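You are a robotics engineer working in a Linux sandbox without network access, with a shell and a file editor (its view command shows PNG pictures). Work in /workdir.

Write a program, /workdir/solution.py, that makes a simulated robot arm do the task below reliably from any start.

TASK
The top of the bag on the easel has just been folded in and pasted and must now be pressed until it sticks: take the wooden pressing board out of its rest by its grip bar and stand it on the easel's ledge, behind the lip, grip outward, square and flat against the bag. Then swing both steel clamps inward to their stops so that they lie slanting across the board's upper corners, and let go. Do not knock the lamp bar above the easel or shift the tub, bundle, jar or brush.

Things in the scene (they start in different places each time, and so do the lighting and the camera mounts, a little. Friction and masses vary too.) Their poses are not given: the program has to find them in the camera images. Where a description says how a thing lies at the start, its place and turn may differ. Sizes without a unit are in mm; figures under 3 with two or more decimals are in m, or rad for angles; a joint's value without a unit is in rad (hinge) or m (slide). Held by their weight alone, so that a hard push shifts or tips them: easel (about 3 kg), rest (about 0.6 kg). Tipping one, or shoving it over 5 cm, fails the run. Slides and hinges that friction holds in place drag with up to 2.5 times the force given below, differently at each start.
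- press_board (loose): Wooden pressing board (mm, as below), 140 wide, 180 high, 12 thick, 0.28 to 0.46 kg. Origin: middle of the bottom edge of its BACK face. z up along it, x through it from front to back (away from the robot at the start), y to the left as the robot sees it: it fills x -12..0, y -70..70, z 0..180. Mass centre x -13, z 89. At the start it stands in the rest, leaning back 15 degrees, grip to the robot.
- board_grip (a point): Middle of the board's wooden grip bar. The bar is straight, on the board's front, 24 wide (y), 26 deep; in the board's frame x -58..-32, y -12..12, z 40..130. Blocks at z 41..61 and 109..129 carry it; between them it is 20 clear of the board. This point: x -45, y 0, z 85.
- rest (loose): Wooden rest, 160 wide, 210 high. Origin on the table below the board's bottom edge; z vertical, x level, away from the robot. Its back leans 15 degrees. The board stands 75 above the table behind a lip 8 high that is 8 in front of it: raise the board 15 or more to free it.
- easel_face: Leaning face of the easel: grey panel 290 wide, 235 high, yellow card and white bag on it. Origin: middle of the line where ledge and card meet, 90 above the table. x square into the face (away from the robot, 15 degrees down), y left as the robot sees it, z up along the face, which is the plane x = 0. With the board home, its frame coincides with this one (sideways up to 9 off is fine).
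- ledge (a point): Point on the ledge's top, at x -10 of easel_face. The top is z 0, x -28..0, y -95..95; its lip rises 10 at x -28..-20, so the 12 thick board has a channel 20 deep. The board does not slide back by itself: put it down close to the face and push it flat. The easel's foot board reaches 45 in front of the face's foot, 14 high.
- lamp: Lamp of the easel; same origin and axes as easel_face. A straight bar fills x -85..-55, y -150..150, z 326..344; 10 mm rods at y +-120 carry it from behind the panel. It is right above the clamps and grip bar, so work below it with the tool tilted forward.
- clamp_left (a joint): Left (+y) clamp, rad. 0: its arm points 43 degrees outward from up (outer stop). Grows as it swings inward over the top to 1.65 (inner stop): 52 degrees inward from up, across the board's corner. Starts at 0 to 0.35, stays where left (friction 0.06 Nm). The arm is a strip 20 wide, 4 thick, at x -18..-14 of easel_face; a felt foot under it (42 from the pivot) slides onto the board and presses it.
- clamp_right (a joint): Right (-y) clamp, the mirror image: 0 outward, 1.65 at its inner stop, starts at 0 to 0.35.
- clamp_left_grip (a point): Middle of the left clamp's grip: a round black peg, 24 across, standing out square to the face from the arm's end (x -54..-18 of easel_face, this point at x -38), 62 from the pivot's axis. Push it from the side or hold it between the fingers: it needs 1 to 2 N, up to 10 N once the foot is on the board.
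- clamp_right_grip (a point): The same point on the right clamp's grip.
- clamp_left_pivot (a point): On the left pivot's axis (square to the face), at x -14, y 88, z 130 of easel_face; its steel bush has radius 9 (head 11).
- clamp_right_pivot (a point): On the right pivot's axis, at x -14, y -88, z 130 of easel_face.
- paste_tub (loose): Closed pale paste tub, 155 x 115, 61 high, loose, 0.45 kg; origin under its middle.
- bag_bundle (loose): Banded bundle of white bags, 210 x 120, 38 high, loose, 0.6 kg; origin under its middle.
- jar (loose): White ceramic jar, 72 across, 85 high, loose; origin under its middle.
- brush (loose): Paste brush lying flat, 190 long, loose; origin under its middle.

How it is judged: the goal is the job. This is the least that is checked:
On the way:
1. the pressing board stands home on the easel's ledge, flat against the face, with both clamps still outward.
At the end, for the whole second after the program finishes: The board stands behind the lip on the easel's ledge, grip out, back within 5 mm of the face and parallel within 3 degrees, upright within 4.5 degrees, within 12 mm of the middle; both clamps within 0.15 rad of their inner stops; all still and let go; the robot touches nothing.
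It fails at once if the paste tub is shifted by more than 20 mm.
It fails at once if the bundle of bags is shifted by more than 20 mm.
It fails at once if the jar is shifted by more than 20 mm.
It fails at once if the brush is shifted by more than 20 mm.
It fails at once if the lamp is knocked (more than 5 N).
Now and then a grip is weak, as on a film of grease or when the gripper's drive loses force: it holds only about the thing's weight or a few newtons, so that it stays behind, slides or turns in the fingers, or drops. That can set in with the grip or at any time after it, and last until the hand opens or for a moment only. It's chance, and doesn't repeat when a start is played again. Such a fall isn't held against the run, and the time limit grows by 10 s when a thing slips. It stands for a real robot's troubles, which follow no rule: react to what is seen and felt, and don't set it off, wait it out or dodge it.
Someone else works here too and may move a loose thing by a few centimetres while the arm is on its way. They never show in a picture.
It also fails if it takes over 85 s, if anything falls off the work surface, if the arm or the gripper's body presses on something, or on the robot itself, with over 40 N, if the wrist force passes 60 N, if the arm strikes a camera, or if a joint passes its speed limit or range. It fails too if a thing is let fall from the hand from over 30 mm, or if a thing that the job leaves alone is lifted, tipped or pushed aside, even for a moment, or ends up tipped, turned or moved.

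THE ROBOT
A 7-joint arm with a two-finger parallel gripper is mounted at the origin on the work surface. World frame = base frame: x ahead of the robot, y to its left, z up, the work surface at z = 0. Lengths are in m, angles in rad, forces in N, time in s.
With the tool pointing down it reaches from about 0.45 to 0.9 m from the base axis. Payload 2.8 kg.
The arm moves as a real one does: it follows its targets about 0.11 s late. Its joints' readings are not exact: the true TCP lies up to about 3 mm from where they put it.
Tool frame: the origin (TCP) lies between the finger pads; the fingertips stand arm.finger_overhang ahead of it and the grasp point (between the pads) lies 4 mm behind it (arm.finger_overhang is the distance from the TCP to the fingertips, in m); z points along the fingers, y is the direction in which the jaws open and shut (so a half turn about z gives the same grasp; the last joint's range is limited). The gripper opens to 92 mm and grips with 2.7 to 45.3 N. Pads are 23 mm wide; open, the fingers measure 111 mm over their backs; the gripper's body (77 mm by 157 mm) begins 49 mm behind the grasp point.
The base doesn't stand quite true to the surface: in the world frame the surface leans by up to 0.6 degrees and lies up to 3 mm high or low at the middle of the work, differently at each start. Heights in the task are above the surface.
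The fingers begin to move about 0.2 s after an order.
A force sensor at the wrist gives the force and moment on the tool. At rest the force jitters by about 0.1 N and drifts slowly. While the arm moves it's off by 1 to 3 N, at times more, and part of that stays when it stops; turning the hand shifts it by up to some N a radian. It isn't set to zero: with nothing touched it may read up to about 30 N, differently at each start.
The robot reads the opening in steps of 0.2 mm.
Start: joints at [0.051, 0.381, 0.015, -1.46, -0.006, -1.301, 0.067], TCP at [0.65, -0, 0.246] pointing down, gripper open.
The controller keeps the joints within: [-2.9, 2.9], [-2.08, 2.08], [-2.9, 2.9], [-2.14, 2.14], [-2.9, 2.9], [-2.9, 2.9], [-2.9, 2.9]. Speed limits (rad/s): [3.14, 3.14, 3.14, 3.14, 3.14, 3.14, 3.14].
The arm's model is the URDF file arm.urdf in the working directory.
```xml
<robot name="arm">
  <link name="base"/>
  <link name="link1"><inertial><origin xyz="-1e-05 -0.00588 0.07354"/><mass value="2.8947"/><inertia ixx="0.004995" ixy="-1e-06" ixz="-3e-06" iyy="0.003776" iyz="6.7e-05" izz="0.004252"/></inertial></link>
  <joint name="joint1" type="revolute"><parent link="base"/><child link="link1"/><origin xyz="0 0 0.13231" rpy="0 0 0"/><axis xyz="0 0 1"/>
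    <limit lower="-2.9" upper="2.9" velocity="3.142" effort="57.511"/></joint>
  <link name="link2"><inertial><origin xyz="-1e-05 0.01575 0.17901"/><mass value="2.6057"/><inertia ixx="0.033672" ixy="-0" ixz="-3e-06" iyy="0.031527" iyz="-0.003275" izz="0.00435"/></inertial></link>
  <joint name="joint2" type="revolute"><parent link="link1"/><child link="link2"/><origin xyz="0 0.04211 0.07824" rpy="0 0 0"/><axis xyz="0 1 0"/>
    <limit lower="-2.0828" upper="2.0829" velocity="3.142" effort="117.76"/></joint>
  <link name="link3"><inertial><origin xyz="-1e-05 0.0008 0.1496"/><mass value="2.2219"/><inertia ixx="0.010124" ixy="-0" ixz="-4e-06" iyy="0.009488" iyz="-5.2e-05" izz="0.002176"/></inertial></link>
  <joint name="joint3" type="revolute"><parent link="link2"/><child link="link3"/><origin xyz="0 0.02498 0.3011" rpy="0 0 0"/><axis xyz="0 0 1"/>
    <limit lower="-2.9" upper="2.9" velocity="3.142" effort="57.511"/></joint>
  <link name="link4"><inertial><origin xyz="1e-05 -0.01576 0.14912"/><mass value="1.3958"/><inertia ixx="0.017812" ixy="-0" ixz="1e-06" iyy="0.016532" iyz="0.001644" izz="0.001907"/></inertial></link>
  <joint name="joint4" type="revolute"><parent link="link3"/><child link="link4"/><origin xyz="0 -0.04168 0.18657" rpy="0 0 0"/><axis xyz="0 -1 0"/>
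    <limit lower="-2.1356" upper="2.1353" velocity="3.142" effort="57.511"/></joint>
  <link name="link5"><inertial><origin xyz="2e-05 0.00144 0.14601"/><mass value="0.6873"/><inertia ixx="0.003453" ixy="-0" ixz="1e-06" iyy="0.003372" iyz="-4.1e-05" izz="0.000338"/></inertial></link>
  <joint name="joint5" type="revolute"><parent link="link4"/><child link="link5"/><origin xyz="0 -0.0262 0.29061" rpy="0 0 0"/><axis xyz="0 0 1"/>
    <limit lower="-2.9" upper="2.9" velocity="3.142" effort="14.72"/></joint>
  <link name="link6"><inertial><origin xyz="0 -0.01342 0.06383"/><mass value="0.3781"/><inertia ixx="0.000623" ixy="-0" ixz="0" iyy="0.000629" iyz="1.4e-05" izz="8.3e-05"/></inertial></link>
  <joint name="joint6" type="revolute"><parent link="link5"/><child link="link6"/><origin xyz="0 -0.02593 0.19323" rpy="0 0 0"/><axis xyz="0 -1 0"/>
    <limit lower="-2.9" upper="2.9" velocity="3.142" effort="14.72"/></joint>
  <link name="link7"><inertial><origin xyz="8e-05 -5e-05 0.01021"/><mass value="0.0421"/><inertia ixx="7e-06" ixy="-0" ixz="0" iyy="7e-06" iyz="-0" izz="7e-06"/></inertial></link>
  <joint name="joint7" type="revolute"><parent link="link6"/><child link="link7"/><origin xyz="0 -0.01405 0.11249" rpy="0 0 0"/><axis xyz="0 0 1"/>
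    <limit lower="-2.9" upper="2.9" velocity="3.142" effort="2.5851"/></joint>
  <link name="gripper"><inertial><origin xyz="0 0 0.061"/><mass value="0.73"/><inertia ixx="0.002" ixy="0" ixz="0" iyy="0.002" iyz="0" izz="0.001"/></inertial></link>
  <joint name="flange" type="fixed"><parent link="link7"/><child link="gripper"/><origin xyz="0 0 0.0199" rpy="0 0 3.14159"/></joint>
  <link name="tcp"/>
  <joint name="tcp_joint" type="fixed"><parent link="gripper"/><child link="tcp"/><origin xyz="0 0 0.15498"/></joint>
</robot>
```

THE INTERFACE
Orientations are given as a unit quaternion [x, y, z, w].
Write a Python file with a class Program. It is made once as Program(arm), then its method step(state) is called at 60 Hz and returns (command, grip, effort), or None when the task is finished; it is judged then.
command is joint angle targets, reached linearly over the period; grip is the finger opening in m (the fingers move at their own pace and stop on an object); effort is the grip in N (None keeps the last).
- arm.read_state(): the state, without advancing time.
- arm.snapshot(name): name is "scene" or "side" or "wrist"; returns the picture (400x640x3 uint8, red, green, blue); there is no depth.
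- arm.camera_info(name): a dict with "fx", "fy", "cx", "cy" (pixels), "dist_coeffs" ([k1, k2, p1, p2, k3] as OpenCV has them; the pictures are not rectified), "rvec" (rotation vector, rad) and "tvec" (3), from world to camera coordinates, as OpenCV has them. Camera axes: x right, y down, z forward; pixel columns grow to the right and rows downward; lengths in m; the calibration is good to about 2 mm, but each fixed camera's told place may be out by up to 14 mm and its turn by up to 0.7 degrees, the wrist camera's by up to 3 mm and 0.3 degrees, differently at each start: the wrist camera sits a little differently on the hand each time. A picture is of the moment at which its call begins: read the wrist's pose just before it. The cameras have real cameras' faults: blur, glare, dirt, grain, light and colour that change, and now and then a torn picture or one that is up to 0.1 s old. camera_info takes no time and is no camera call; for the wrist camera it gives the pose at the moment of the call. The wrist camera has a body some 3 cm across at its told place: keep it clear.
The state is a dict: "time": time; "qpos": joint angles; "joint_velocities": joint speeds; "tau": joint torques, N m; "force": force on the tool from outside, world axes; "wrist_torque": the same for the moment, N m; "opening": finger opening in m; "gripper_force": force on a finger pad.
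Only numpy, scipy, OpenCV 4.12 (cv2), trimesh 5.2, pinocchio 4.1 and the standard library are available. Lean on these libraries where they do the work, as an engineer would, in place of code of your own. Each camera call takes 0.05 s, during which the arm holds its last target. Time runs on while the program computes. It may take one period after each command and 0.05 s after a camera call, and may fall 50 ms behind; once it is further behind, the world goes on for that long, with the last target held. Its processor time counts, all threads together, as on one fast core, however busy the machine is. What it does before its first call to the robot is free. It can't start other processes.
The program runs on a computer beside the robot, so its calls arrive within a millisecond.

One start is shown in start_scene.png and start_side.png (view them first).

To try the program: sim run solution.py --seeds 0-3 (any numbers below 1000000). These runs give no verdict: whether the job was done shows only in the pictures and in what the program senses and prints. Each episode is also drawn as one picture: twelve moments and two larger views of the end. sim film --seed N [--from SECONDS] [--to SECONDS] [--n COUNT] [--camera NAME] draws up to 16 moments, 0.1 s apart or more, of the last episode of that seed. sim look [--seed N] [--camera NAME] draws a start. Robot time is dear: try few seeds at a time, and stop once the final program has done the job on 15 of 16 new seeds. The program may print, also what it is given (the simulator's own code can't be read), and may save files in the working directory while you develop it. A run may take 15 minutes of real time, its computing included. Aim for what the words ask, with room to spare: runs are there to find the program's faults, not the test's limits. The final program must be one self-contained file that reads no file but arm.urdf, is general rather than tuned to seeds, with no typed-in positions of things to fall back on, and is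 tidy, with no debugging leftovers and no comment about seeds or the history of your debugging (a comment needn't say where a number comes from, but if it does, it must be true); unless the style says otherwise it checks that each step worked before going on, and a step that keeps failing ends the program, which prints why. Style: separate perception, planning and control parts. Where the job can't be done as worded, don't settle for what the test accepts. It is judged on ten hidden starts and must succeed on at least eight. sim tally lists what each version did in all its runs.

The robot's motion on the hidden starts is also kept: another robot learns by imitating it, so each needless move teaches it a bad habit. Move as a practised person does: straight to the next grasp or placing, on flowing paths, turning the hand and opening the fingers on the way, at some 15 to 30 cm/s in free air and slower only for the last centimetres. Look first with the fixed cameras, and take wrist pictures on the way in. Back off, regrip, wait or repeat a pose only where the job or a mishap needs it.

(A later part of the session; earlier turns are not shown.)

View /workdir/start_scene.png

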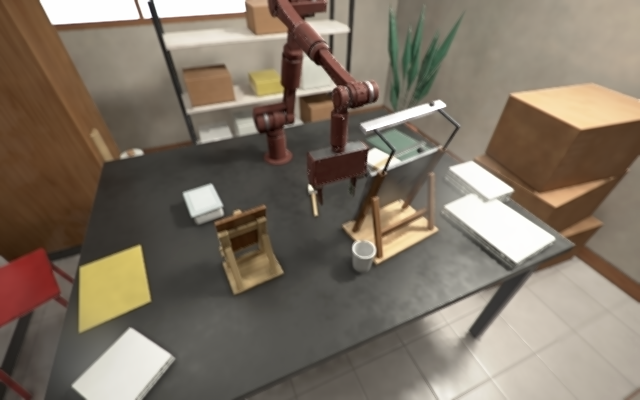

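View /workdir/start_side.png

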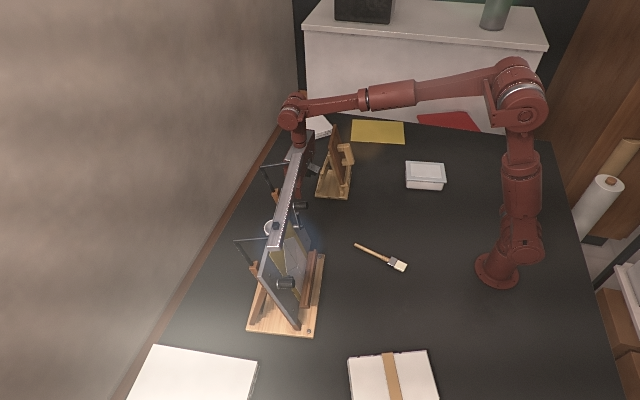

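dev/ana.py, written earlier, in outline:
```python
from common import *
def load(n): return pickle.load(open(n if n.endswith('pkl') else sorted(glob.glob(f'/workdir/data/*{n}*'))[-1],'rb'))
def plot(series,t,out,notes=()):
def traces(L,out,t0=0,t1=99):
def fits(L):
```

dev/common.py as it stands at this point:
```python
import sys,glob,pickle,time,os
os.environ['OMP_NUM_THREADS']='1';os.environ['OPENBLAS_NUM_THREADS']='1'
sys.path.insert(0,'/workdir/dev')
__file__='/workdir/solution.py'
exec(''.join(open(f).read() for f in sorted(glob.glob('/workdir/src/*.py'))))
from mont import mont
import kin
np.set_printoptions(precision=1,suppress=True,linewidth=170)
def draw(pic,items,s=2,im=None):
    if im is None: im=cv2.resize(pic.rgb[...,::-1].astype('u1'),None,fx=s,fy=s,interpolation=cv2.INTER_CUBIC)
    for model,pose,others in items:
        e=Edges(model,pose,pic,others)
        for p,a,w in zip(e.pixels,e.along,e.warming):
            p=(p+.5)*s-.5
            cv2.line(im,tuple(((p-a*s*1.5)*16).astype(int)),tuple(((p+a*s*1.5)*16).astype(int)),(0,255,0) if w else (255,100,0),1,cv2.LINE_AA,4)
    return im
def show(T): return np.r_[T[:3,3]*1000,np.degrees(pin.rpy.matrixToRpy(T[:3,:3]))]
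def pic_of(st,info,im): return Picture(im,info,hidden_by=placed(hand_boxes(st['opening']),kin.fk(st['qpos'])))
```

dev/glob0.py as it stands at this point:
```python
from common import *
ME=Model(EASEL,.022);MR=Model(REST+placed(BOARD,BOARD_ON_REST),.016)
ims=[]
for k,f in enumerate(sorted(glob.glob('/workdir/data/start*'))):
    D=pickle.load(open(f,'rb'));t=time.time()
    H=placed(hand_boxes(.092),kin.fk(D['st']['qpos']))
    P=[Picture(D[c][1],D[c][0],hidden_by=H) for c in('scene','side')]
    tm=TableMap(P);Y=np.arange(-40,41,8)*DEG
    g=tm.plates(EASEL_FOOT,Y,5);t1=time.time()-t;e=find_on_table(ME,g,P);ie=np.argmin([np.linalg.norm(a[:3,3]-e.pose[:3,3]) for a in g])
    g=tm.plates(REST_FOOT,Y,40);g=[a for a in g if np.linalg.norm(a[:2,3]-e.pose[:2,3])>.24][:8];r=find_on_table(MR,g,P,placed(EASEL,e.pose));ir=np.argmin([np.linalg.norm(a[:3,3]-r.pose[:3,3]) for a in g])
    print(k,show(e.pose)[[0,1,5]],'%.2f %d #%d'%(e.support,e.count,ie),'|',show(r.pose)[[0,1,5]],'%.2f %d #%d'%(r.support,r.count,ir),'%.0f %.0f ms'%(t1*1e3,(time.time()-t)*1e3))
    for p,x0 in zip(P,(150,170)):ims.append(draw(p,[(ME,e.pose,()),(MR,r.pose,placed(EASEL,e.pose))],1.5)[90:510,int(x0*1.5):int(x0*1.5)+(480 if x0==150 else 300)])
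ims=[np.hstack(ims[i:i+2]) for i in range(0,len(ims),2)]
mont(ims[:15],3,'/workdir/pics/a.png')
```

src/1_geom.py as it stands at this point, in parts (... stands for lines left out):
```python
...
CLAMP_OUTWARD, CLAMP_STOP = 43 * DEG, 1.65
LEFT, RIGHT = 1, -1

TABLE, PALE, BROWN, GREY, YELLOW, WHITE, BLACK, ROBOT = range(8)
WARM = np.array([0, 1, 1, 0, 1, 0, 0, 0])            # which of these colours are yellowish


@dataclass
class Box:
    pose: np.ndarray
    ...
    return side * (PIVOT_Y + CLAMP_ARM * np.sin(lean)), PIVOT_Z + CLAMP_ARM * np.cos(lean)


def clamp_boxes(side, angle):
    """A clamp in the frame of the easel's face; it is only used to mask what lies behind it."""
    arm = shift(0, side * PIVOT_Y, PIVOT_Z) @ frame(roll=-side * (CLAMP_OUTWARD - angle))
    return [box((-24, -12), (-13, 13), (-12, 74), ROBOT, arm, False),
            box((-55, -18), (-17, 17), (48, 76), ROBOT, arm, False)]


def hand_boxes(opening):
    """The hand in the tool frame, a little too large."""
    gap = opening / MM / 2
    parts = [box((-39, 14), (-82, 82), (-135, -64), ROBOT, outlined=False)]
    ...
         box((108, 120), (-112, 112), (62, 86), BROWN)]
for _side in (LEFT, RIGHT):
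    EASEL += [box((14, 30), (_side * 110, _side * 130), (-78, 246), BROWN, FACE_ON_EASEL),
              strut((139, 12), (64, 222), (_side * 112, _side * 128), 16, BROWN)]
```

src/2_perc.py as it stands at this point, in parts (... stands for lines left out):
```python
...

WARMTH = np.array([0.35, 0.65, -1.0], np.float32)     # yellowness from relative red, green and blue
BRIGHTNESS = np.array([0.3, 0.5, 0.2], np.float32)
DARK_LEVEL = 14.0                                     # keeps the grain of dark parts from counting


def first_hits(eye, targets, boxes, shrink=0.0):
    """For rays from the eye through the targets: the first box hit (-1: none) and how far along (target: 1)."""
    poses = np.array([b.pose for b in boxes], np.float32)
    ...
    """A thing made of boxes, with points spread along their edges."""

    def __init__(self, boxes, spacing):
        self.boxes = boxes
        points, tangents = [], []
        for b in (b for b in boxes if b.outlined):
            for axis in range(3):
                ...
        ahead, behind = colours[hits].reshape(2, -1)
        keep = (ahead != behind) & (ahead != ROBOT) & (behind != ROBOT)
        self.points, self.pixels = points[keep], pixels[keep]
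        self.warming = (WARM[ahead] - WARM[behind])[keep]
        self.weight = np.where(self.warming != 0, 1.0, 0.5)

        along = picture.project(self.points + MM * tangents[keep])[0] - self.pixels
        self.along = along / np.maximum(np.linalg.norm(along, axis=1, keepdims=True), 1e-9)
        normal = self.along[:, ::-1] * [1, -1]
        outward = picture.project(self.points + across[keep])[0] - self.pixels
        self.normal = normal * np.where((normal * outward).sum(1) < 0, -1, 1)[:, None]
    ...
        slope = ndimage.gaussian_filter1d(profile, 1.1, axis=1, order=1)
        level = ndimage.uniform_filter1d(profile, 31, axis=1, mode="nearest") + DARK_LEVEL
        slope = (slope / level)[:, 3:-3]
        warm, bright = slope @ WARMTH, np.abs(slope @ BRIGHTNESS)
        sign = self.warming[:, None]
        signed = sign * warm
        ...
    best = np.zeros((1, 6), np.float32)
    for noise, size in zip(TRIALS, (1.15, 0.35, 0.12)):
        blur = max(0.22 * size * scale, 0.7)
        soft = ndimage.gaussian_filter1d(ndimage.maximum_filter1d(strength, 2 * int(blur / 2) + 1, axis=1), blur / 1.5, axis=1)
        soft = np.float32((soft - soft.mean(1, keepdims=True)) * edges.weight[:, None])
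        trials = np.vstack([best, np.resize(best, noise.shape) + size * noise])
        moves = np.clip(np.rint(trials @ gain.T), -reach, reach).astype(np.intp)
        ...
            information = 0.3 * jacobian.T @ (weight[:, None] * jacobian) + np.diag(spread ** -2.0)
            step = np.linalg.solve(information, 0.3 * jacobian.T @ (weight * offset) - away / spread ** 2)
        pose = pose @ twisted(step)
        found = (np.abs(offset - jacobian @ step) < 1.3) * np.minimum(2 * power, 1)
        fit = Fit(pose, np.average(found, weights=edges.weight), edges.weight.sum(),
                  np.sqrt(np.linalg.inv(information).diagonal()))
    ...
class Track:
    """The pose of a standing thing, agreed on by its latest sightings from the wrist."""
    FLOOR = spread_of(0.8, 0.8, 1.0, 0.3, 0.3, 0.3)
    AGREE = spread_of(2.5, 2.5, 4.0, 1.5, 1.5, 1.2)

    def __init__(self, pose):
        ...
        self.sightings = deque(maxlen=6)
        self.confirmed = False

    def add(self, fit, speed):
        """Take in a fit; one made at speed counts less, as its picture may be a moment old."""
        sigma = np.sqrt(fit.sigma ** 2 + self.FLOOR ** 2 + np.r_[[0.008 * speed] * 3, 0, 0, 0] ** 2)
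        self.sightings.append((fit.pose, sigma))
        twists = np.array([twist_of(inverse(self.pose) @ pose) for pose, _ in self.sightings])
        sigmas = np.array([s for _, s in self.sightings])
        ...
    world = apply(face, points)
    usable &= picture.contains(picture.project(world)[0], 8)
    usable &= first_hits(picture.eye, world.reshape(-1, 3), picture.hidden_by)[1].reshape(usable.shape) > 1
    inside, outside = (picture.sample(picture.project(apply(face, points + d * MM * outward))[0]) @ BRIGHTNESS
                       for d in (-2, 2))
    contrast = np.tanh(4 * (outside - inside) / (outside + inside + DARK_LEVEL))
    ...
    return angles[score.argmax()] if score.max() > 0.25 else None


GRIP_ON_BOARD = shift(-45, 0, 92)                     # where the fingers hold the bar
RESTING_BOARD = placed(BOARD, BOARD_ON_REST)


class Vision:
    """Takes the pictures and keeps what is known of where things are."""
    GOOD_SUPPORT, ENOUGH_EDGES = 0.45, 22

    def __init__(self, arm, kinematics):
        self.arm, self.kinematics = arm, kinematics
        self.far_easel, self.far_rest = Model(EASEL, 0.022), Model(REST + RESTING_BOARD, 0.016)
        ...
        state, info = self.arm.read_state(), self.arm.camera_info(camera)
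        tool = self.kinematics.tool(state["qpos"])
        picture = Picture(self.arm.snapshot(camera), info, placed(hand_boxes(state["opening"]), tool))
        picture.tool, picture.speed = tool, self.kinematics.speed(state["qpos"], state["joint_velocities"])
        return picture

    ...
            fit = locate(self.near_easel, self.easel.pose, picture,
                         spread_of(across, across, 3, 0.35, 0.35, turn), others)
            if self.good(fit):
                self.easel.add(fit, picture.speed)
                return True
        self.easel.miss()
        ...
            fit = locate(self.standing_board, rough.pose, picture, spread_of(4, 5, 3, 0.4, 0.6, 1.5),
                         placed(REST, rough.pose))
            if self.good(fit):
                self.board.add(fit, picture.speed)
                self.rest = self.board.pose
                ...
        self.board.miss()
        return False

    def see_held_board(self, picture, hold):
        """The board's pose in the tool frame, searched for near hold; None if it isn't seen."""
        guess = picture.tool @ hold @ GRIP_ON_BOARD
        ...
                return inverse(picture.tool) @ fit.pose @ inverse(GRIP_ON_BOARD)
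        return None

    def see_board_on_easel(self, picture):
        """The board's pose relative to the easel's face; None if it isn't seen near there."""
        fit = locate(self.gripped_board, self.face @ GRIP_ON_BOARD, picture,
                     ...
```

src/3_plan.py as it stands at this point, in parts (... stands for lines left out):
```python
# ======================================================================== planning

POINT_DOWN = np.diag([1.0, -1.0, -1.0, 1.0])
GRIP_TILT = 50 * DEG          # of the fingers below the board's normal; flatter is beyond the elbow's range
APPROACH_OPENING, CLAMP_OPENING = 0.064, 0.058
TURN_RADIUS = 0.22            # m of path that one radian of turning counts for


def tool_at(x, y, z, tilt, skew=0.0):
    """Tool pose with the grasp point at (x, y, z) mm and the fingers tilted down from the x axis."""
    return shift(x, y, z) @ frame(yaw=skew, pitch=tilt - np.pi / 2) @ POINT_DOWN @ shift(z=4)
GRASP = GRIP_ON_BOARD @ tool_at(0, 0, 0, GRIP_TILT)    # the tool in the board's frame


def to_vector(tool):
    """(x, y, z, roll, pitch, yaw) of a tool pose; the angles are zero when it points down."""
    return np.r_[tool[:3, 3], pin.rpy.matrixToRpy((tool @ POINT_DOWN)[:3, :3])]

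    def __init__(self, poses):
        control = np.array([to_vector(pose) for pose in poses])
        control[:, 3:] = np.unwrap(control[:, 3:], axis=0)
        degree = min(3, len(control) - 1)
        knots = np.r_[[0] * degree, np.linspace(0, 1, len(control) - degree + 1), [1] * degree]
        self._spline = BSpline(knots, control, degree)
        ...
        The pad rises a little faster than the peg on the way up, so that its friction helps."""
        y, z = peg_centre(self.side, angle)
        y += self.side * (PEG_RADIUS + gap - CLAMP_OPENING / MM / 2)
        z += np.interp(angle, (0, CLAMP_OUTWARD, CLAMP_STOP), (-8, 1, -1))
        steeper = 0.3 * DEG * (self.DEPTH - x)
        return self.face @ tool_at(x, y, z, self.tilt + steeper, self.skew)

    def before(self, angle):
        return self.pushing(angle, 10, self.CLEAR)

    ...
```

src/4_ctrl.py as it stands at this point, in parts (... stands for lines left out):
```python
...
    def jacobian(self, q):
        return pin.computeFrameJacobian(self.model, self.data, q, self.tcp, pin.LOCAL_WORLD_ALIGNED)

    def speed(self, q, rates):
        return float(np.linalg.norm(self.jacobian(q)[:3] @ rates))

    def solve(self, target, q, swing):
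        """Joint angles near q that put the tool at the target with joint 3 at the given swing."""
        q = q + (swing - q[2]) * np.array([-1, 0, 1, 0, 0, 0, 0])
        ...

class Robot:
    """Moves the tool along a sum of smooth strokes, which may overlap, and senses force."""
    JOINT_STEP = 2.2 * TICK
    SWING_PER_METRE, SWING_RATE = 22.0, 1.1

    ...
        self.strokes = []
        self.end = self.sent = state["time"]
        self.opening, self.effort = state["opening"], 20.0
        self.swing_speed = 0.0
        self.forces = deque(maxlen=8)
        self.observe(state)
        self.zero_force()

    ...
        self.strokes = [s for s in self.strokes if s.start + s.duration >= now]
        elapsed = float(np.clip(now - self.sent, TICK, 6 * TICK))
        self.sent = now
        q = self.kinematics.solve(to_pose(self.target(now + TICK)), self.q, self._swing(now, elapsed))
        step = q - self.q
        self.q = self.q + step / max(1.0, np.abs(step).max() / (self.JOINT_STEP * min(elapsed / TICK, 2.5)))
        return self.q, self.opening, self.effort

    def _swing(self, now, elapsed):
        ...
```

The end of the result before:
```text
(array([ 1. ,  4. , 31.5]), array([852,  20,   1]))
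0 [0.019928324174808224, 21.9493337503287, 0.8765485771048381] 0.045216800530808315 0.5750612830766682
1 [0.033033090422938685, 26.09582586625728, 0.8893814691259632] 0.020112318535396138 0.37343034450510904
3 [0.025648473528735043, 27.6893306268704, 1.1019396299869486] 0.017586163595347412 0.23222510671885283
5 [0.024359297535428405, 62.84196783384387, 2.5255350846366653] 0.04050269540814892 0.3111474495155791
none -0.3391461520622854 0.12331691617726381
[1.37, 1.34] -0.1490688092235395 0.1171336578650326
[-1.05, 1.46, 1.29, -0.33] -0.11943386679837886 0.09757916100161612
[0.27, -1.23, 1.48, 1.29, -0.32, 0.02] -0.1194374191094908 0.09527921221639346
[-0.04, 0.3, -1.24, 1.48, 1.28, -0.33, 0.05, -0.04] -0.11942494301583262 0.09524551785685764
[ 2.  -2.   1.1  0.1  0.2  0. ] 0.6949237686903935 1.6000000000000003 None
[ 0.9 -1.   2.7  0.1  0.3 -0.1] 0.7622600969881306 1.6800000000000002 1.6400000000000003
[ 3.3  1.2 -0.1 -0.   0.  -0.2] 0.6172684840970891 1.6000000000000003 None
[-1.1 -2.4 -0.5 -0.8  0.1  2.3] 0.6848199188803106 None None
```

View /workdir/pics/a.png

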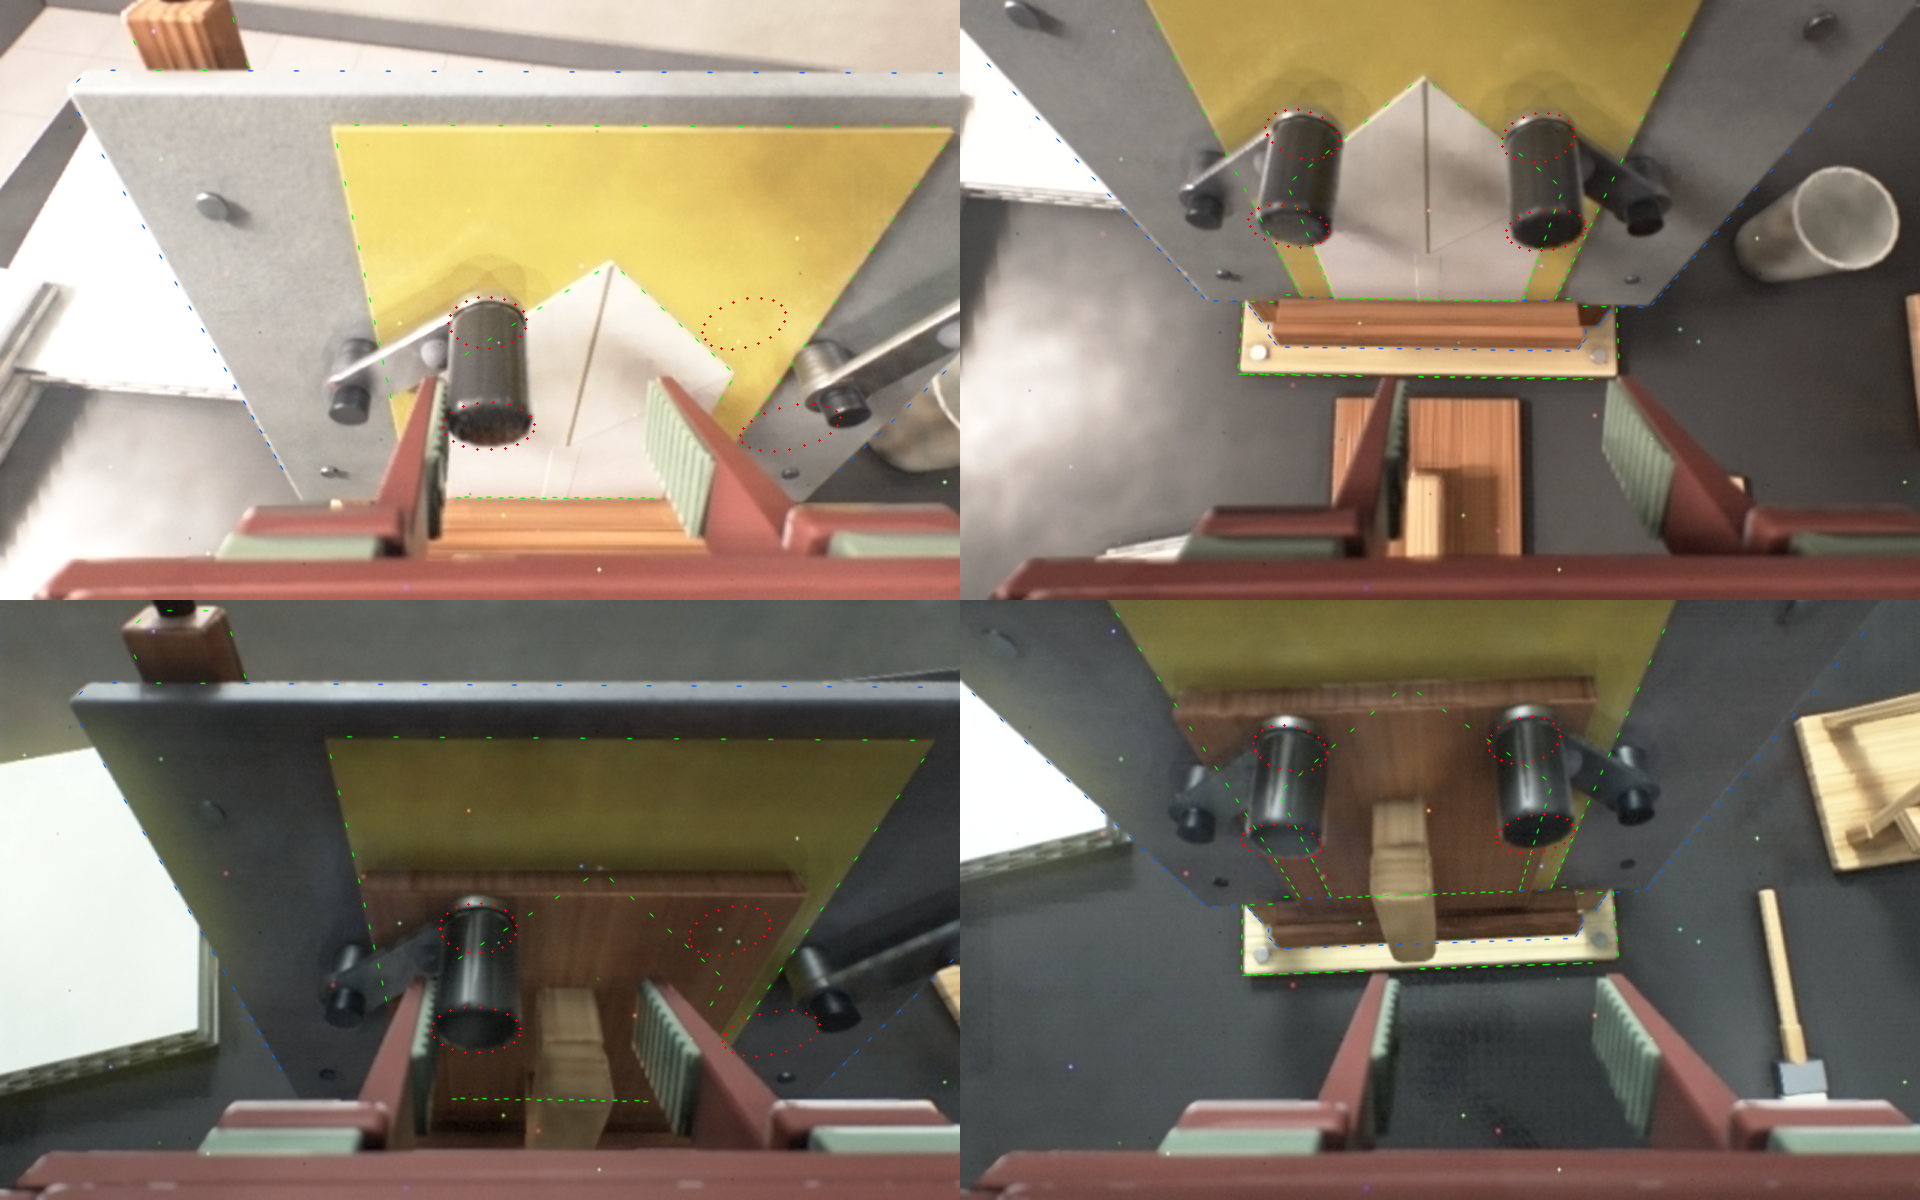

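```bash
cd /workdir; python3 - <<'E'
def sub(s,a,b,new):
    i=s.index(a);j=s.index(b,i);return s[:i]+new+s[j:]
s=open('src/1_geom.py').read()
s=s.replace('''TABLE, PALE, BROWN, GREY, YELLOW, WHITE, BLACK, ROBOT = range(8)
WARM = np.array([0, 1, 1, 0, 1, 0, 0, 0])            # which of these colours are yellowish
''','''TABLE, PALE, BROWN, GREY, YELLOW, WHITE, MASK = range(7)   # colours; edges against MASK aren't used
''').replace('ROBOT','MASK')
s=sub(s,'def clamp_boxes','def hand_boxes','''def clamp_boxes(side, angle):
    """A clamp in the frame of the easel's face, wide enough for any angle near this one."""
    arm = shift(0, side * PIVOT_Y, PIVOT_Z) @ frame(roll=-side * (CLAMP_OUTWARD - angle))
    return [box((-26, 0), (-13, 13), (-13, 13), MASK, arm, False),
            box((-19, -13), (-16, 16), (0, 74), MASK, arm, False),
            box((-55, -18), (-22, 22), (49, 75), MASK, arm, False)]


''')
open('src/1_geom.py','w').write(s)

s=open('src/2_perc.py').read().replace('ROBOT','MASK')
s=s.replace('''DARK_LEVEL = 14.0 ''','''REDNESS = np.array([0.7, -1.2, 0.5], np.float32)      # tells brown wood from the yellow card
DARK_LEVEL = 14.0 ''')
s=s.replace('''def first_hits(''','''def colour_steps():
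    """For each pair of colours, the mix of channels that rises from the second to the first (0: unknown)."""
    warm = np.isin(np.arange(MASK + 1), (PALE, BROWN, YELLOW)).astype(np.float32)
    steps = (warm[:, None] - warm[None])[..., None] * WARMTH
    steps[BROWN, YELLOW], steps[YELLOW, BROWN] = REDNESS, -REDNESS
    return steps


COLOUR_STEPS = colour_steps()


def first_hits(''')
s=s.replace("        self.boxes = boxes\n","        self.boxes, self.spacing = boxes, spacing\n")
s=s.replace('''        self.warming = (WARM[ahead] - WARM[behind])[keep]
        self.weight = np.where(self.warming != 0, 1.0, 0.5)
''','''        self.step = COLOUR_STEPS[ahead[keep], behind[keep]]
        self.signed = self.step.any(1)
        self.tolerance = 1.1 + 0.4 * MM * picture.K[0, 0] / depth[keep]
''')
s=s.replace('''        self.along = along / np.maximum(np.linalg.norm(along, axis=1, keepdims=True), 1e-9)
''','''        stretch = np.maximum(np.linalg.norm(along, axis=1), 1e-9)
        self.along = along / stretch[:, None]
        self.weight = np.where(self.signed, 1.0, 0.6) * np.minimum(stretch * model.spacing / MM / 7, 2)
''')
s=sub(s,"        warm, bright = slope @","@dataclass",'''        bright = np.abs(slope @ BRIGHTNESS)
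        hue = np.einsum("ndc,nc->nd", slope, self.step)
        credit = 3 * ndimage.uniform_filter1d(hue, 3, axis=1) + 0.015
        return np.where(self.signed[:, None], np.maximum(0.7 * hue + np.minimum(0.6 * bright, credit), 0),
                        0.5 * bright + 0.3 * np.abs(slope @ WARMTH) + 0.3 * np.abs(slope @ REDNESS))


''')
s=s.replace("step) < 1.3)","step) < edges.tolerance)").replace("np.float32((soft - soft.mean(1, keepdims=True)) * edges.weight[:, None])","np.float32((soft - soft.mean(1, keepdims=True)) * edges.weight[:, None] / edges.weight.mean())")
s=s.replace("        soft = ndimage.gaussian_filter1d(ndimage.maximum_filter1d(strength, 2 * int(blur / 2) + 1, axis=1), blur / 1.5, axis=1)\n","        soft = ndimage.maximum_filter1d(strength, 2 * int(blur / 2) + 1, axis=1)\n        soft = ndimage.gaussian_filter1d(soft, blur / 1.5, axis=1)\n")
s=sub(s,"    def add(self, fit, speed)","        self.sightings.append",'''    def add(self, fit, picture):
        """Take in a fit. It counts less in the directions in which the camera moved: its picture may be old."""
        linear, angular = picture.velocity[:3], picture.velocity[3:]
        sweep = linear + np.cross(angular, fit.pose[:3, 3] - picture.tool[:3, 3])
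        doubt = self.PICTURE_AGE * np.r_[sweep @ fit.pose[:3, :3], angular @ fit.pose[:3, :3]]
        sigma = np.sqrt(fit.sigma ** 2 + self.FLOOR ** 2 + doubt ** 2)
''').replace("    AGREE = spread_of","    PICTURE_AGE = 0.04\n    AGREE = spread_of").replace("add(fit, picture.speed)","add(fit, picture)")
s=s.replace('''picture.tool, picture.speed = tool, self.kinematics.speed(state["qpos"], state["joint_velocities"])''','''picture.tool, picture.velocity = tool, self.kinematics.jacobian(state["qpos"]) @ state["joint_velocities"]''')
s=sub(s,"    inside, outside = (picture.sample","GRIP_ON_BOARD =",'''    inside, outside = (np.log(picture.sample(picture.project(apply(face, points + d * MM * outward))[0])
                              + DARK_LEVEL) for d in (-2.5, 2.5))
    contrast = np.tanh((outside - inside) @ (3 * WARMTH + BRIGHTNESS))
    score = ndimage.gaussian_filter1d((contrast * usable).sum(1) / (usable.sum(1) + 4), 1.5)
    return float(angles[score.argmax()]) if score.max() > 0.3 else None


''')
s=sub(s,"    def see_held_board","    def see_board_on",'''    def see_held_board(self, picture, hold, anywhere=False):
        """The board's pose in the tool frame, sought near hold or at any turn; None if it isn't seen."""
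        near = picture.tool @ hold @ GRIP_ON_BOARD
        slipped = spread_of(5, 1.5, 12, 0.7, 7, 0.7)
        searches = [(near, spread_of(2, 2, 3, 0.7, 2, 0.7)), (near @ shift(z=-12), slipped)]
        if anywhere:
            pads = picture.tool @ inverse(GRASP) @ GRIP_ON_BOARD
            searches += [(pads @ frame(pitch=turn * DEG) @ shift(z=-12), slipped) for turn in range(-10, 110, 14)]
        others, best = self.easel_boxes() + placed(REST, self.rest), None
        for guess, spread in searches:
            fit = locate(self.gripped_board, guess, picture, spread, others)
            if fit.count > self.ENOUGH_EDGES and (best is None or fit.support > best.support):
                best = fit
            if best and best.support > 0.7:
                break
        if best is None or best.support < 0.55:
            return None
        return inverse(picture.tool) @ best.pose @ inverse(GRIP_ON_BOARD)

''')
s=s.replace('''GRIP_ON_BOARD = shift(-45, 0, 92)                     # where the fingers hold the bar
RESTING_BOARD = placed(BOARD, BOARD_ON_REST)


''','')
open('src/2_perc.py','w').write(s)

s=open('src/3_plan.py').read()
grasp=s[s.index("def tool_at"):s.index("def to_vector")]
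s=s.replace(grasp,'').replace('''POINT_DOWN = np.diag([1.0, -1.0, -1.0, 1.0])
GRIP_TILT = 50 * DEG          # of the fingers below the board's normal; flatter is beyond the elbow's range
''','').replace("0.064, 0.058","0.064, 0.060")
s=s.replace("        control[:, 3:] = np.unwrap(control[:, 3:], axis=0)\n","")
s=sub(s,"    def before(self","    def arc(",'''    def entry(self, angle):
        """From in front of the peg's path to just behind a peg that stands at this angle or a little further."""
        return self.pushing(angle - 0.15, 4, self.CLEAR), self.pushing(angle - 0.15, 3)

''')
s=s.replace("(0, CLAMP_OUTWARD, CLAMP_STOP), (-8, 1, -1)","(-0.15, 0.2, CLAMP_OUTWARD, CLAMP_STOP), (-7, -5, 2, -1)")
open('src/3_plan.py','w').write(s)
g=open('src/1_geom.py').read()
g+='''RESTING_BOARD = placed(BOARD, BOARD_ON_REST)

POINT_DOWN = np.diag([1.0, -1.0, -1.0, 1.0])
GRIP_ON_BOARD = shift(-45, 0, 92)     # where the fingers hold the bar
GRIP_TILT = 50 * DEG                  # of the fingers below the board's normal: the elbow's range needs it


'''+grasp
g=g.replace("16, BROWN)]\n\n\nRESTING","16, BROWN)]\n\nRESTING")
open('src/1_geom.py','w').write(g)

s=open('src/4_ctrl.py').read()
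s=s.replace("self.target(now + TICK)","self.target(now + TICK + self.lead)").replace("        self.swing_speed = 0.0\n","        self.swing_speed = 0.0\n        self.lead = 0.0           # s by which the next command runs ahead of the path\n").replace("        return self.q, self.opening","        self.lead = 0.0\n        return self.q, self.opening")
s=s.replace("(self.JOINT_STEP * min(elapsed / TICK, 2.5))","(self.JOINT_STEP * (elapsed + self.lead) / TICK)").replace("JOINT_STEP = 2.2","JOINT_STEP = 2.0")
s=sub(s,"    def speed(self","    def solve(","")
open('src/4_ctrl.py','w').write(s)
s=open('dev/common.py').read().replace("e.warming","e.signed")+"\nKinematics.speed=lambda s,q,r:float(np.linalg.norm(s.jacobian(q)[:3]@r))\n"
open('dev/common.py','w').write(s)
E
cat > dev/replay.py <<'E'
from ana import *
import builtins
def getpic(L,k):
    cam,st,i,im=L['pics'][k];p=pic_of(st,i,im);p.tool=K.tool(st['qpos']);p.velocity=K.jacobian(st['qpos'])@st['joint_velocities'];return p
def vis(L):
    V=Vision(None,K);V.easel=Track(L['face']@inverse(FACE_ON_EASEL));V.rest=[f[3] for f in L['fits'] if f[1]=='near_rest'][-1];V.board=Track(V.rest);return V
import common
_l=common.locate;last=[]
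def loc(*a,**k):
    f=_l(*a,**k);last.append('%.2f/%d'%(f.support,f.count));return f
common.locate=loc
def pop():
    s=' '.join(last);last.clear();return s
if __name__=='__main__':
  for n in('1993.43','1987.68'):
    L=load(n);V=vis(L);hold=inverse(GRASP)
    for k in range(3,7): ok=V.see_resting_board(getpic(L,k));print(k,ok,show(V.board.pose),V.board.confirmed,pop())
    for k in range(7,16):
        p=getpic(L,k);t=time.time();h=V.see_held_board(p,hold);t=time.time()-t;hold=hold if h is None else h
        s=pop();V.see_easel(p,p.tool@hold)
        print(k,None if h is None else show(inverse(GRIP_ON_BOARD)@GRASP@h@GRIP_ON_BOARD),s,'%dms'%(t*1e3),'| easel',show(V.easel.pose),V.easel.confirmed,pop())
    for k in range(15,24):
        p=getpic(L,k)
        if k==19:V.clamps[1]=1.65
        if k==23:V.clamps[-1]=1.65
        b=V.see_board_on_easel(p);print(k,None if b is None else show(b),pop(),clamp_angle(p,V.face,1),clamp_angle(p,V.face,-1))
E
python3 dev/replay.py; python3 dev/glob0.py
```

```text
3 True [ 615.4 -226.3    3.2   -0.2   -0.1    7.8] False 0.67/177 0.76/40
4 True [ 614.1 -225.7    4.3   -0.2   -0.1    8.9] True 0.56/218 0.62/76
5 True [ 614.  -225.5    3.4   -0.2   -0.1    8.7] True 0.65/183 0.87/110
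6 True [ 613.8 -225.1    3.    -0.2   -0.1    8.7] True 0.88/159 0.93/138
7 [ 0.7 -1.2 -2.   0.1  0.1 -0.3] 0.93/147 8ms | easel [591.  242.    4.7  -0.1  -0.1  10.2] False 0.00/1
8 [ -0.5  -1.6 -12.8  -0.1   3.1  -0.1] 0.58/159 0.91/147 15ms | easel [591.  242.    4.7  -0.1  -0.1  10.2] False 1.00/20
9 [  3.1  -1.9 -33.6  -0.1   0.7   0.1] 0.37/155 0.91/136 15ms | easel [589.5 242.7   4.5  -0.1  -0.1   9.9] False 0.98/35
10 [  5.9  -1.2 -37.3  -0.4  -0.3   0.1] 0.92/122 7ms | easel [589.3 242.7   4.7  -0.1  -0.1  10.1] True 0.63/97
11 [  6.   -1.  -37.7  -0.5  -0.3  -0. ] 0.95/129 7ms | easel [589.5 242.7   4.9  -0.1  -0.1  10.2] True 0.66/170
12 [  5.8  -0.7 -37.4  -0.5  -0.4  -0.3] 0.92/129 7ms | easel [589.7 242.5   5.   -0.1  -0.1  10.4] True 0.79/185
13 [  5.3  -1.1 -36.4  -0.2  -0.8  -0.2] 0.89/135 7ms | easel [590.  242.2   5.9  -0.   -0.   10.5] True 0.73/150
14 [  5.1  -1.7 -36.   -0.3  -1.    0.1] 0.91/135 7ms | easel [590.6 242.2   6.9   0.   -0.   10.4] True 0.79/115
15 None 0.24/115 0.41/77 14ms | easel [593.1 242.1   7.4   0.2  -0.   10.3] True 0.76/104
15 [-7.   1.1 -6.1 -0.8  2.6  0.2] 0.49/101 None None
16 [  6.9 -12.2  -2.4  -0.8   2.1  -0.4] 0.53/83 None None
17 None 0.21/77 None None
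18 None 0.26/93 None None
19 None 0.18/75 1.6200000000000003 None
20 None 0.17/70 1.6600000000000001 None
21 None 0.24/92 1.6600000000000001 0.30000000000000004
22 None 0.17/67 None None
23 None 0.19/76 1.6600000000000001 1.6600000000000001
3 False [ 562.6 -160.1   -3.    -0.2    0.6    1.1] False 0.62/167 0.67/13 0.61/167 0.67/13
4 True [ 561.5 -163.4   -2.    -0.3    0.7    1.9] False 0.77/209 0.81/67
5 True [ 561.9 -162.8   -2.5   -0.4    0.8    1.9] True 0.80/130 0.90/103
6 True [ 562.  -160.6   -2.5   -0.4    0.6    1.7] True 0.80/168 0.88/148
7 [-0.8  1.8 -1.   0.   0.1 -0.2] 0.91/156 7ms | easel [548.8 246.6   1.2  -0.1   0.3  -8.4] False 0.89/56
8 [-0.8  1.9 -1.1 -0.   0.3 -0.3] 0.91/157 7ms | easel [548.6 246.    1.2  -0.1   0.3  -8.2] True 0.89/65
9 [-0.7  1.9 -1.1  0.   0.2 -0.3] 0.91/158 7ms | easel [548.6 245.7   1.4  -0.1   0.3  -8.2] True 0.86/74
10 [-1.3  1.4 -0.5 -0.   0.2 -0.3] 0.91/156 6ms | easel [548.6 245.7   1.4  -0.1   0.3  -8.2] False 0.77/124
11 [-1.4  1.8 -0.3 -0.1  0.1 -0.4] 0.92/149 6ms | easel [547.8 246.1   1.8  -0.1   0.3  -8.1] True 0.84/160
12 [-1.4  1.5 -0.4 -0.1  0.1 -0.3] 0.90/138 6ms | easel [548.4 246.    1.9  -0.2   0.3  -8.2] True 0.85/164
13 [-1.4  1.6 -0.4 -0.   0.1 -0.3] 0.90/146 8ms | easel [548.4 246.2   3.6  -0.2   0.4  -8.3] True 0.90/135
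14 [-1.3  2.1 -0.6  0.1  0.1 -0.2] 0.91/137 7ms | easel [549.6 246.    3.5  -0.3   0.4  -8.4] True 0.83/57
15 [ 0.3  2.5  1.3 -0.1  1.7 -0.2] 0.76/85 7ms | easel [552.  247.    1.6  -0.3   0.4  -8.2] True 0.85/92
15 [ 0.7 -0.1 -2.  -0.   0.1 -0. ] 0.83/143 None None
16 [ 0.6 -0.  -2.  -0.1  0.1 -0.1] 0.81/154 None None
17 [-2.4  4.7 -1.4  0.2  0.  -1.6] 0.77/118 0.24000000000000007 None
18 [ 3.7  6.7  0.2  0.  -1.6  0.2] 0.76/98 None None
19 [-2.5  5.3 -0.4  0.3 -0.3 -1.2] 0.72/77 1.6400000000000003 None
20 [ 2.5  4.9  5.4 -0.7 -3.  -0.5] 0.68/84 1.6400000000000003 None
21 [-3.8 -3.7 -4.1 -1.  -0.   1.5] 0.62/90 None None
22 [-1.6 -3.3 -5.7 -0.6 -0.2  0.9] 0.53/62 None None
23 [ 0.5  2.2 -2.6 -0.6 -1.1  2.2] 0.75/83 None 1.5800000000000003
0 [584.6 254.5   9.7] 0.55 336 #0 | [ 604.3 -217.7    8.3] 0.61 152 #0 109 475 ms
1 [550.9 245.1  -8.5] 0.64 293 #0 | [ 570.6 -162.     0.9] 0.63 148 #0 111 456 ms
2 [ 601.8 -224.6    1.4] 0.59 271 #0 | [600.9 132.   -9.2] 0.65 143 #0 109 470 ms
3 [ 598.6 -212.2    7.5] 0.63 286 #0 | [605.8 129.4  -8.1] 0.57 146 #0 103 454 ms
4 [ 553.2 -232.     9.2] 0.61 309 #0 | [609.6 228.7   1.3] 0.60 150 #0 111 469 ms
5 [ 594.3 -243.7    5.9] 0.58 293 #0 | [579.  229.5  14.9] 0.50 151 #0 110 477 ms
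6 [ 588.9 -265.    -0. ] 0.67 270 #0 | [622.1 103.9   9.9] 0.51 139 #0 108 456 ms
7 [548.9 244.8   7. ] 0.61 331 #0 | [ 632.5 -178.8    1.8] 0.55 129 #0 103 458 ms
8 [ 567.4 -250.8   -3.6] 0.68 290 #0 | [624.2 225.6   7.4] 0.65 151 #0 110 450 ms
9 [ 576.1 -207.8   -5.1] 0.64 281 #0 | [662.3 172.7  10.2] 0.60 151 #0 108 434 ms
10 [642.  192.4   7.9] 0.60 333 #0 | [ 645.2 -149.1   -0.5] 0.64 133 #0 105 448 ms
11 [ 583.  -223.9   -7.8] 0.65 276 #0 | [667.  182.8   2.1] 0.74 147 #0 109 468 ms
12 [ 654.6 -161.6   -7.9] 0.63 272 #0 | [546.6 150.3  16.3] 0.60 149 #0 105 436 ms
13 [ 642.9 -194.6   -9. ] 0.66 264 #0 | [694.4 158.2  -8.4] 0.63 155 #0 104 427 ms
14 [ 568.8 -222.2    8.5] 0.73 299 #0 | [613.1 201.4   7.2] 0.63 152 #0 103 441 ms
15 [629.9 209.2  11.2] 0.62 331 #0 | [ 626.5 -169.2    0. ] 0.68 144 #0 102 421 ms
```

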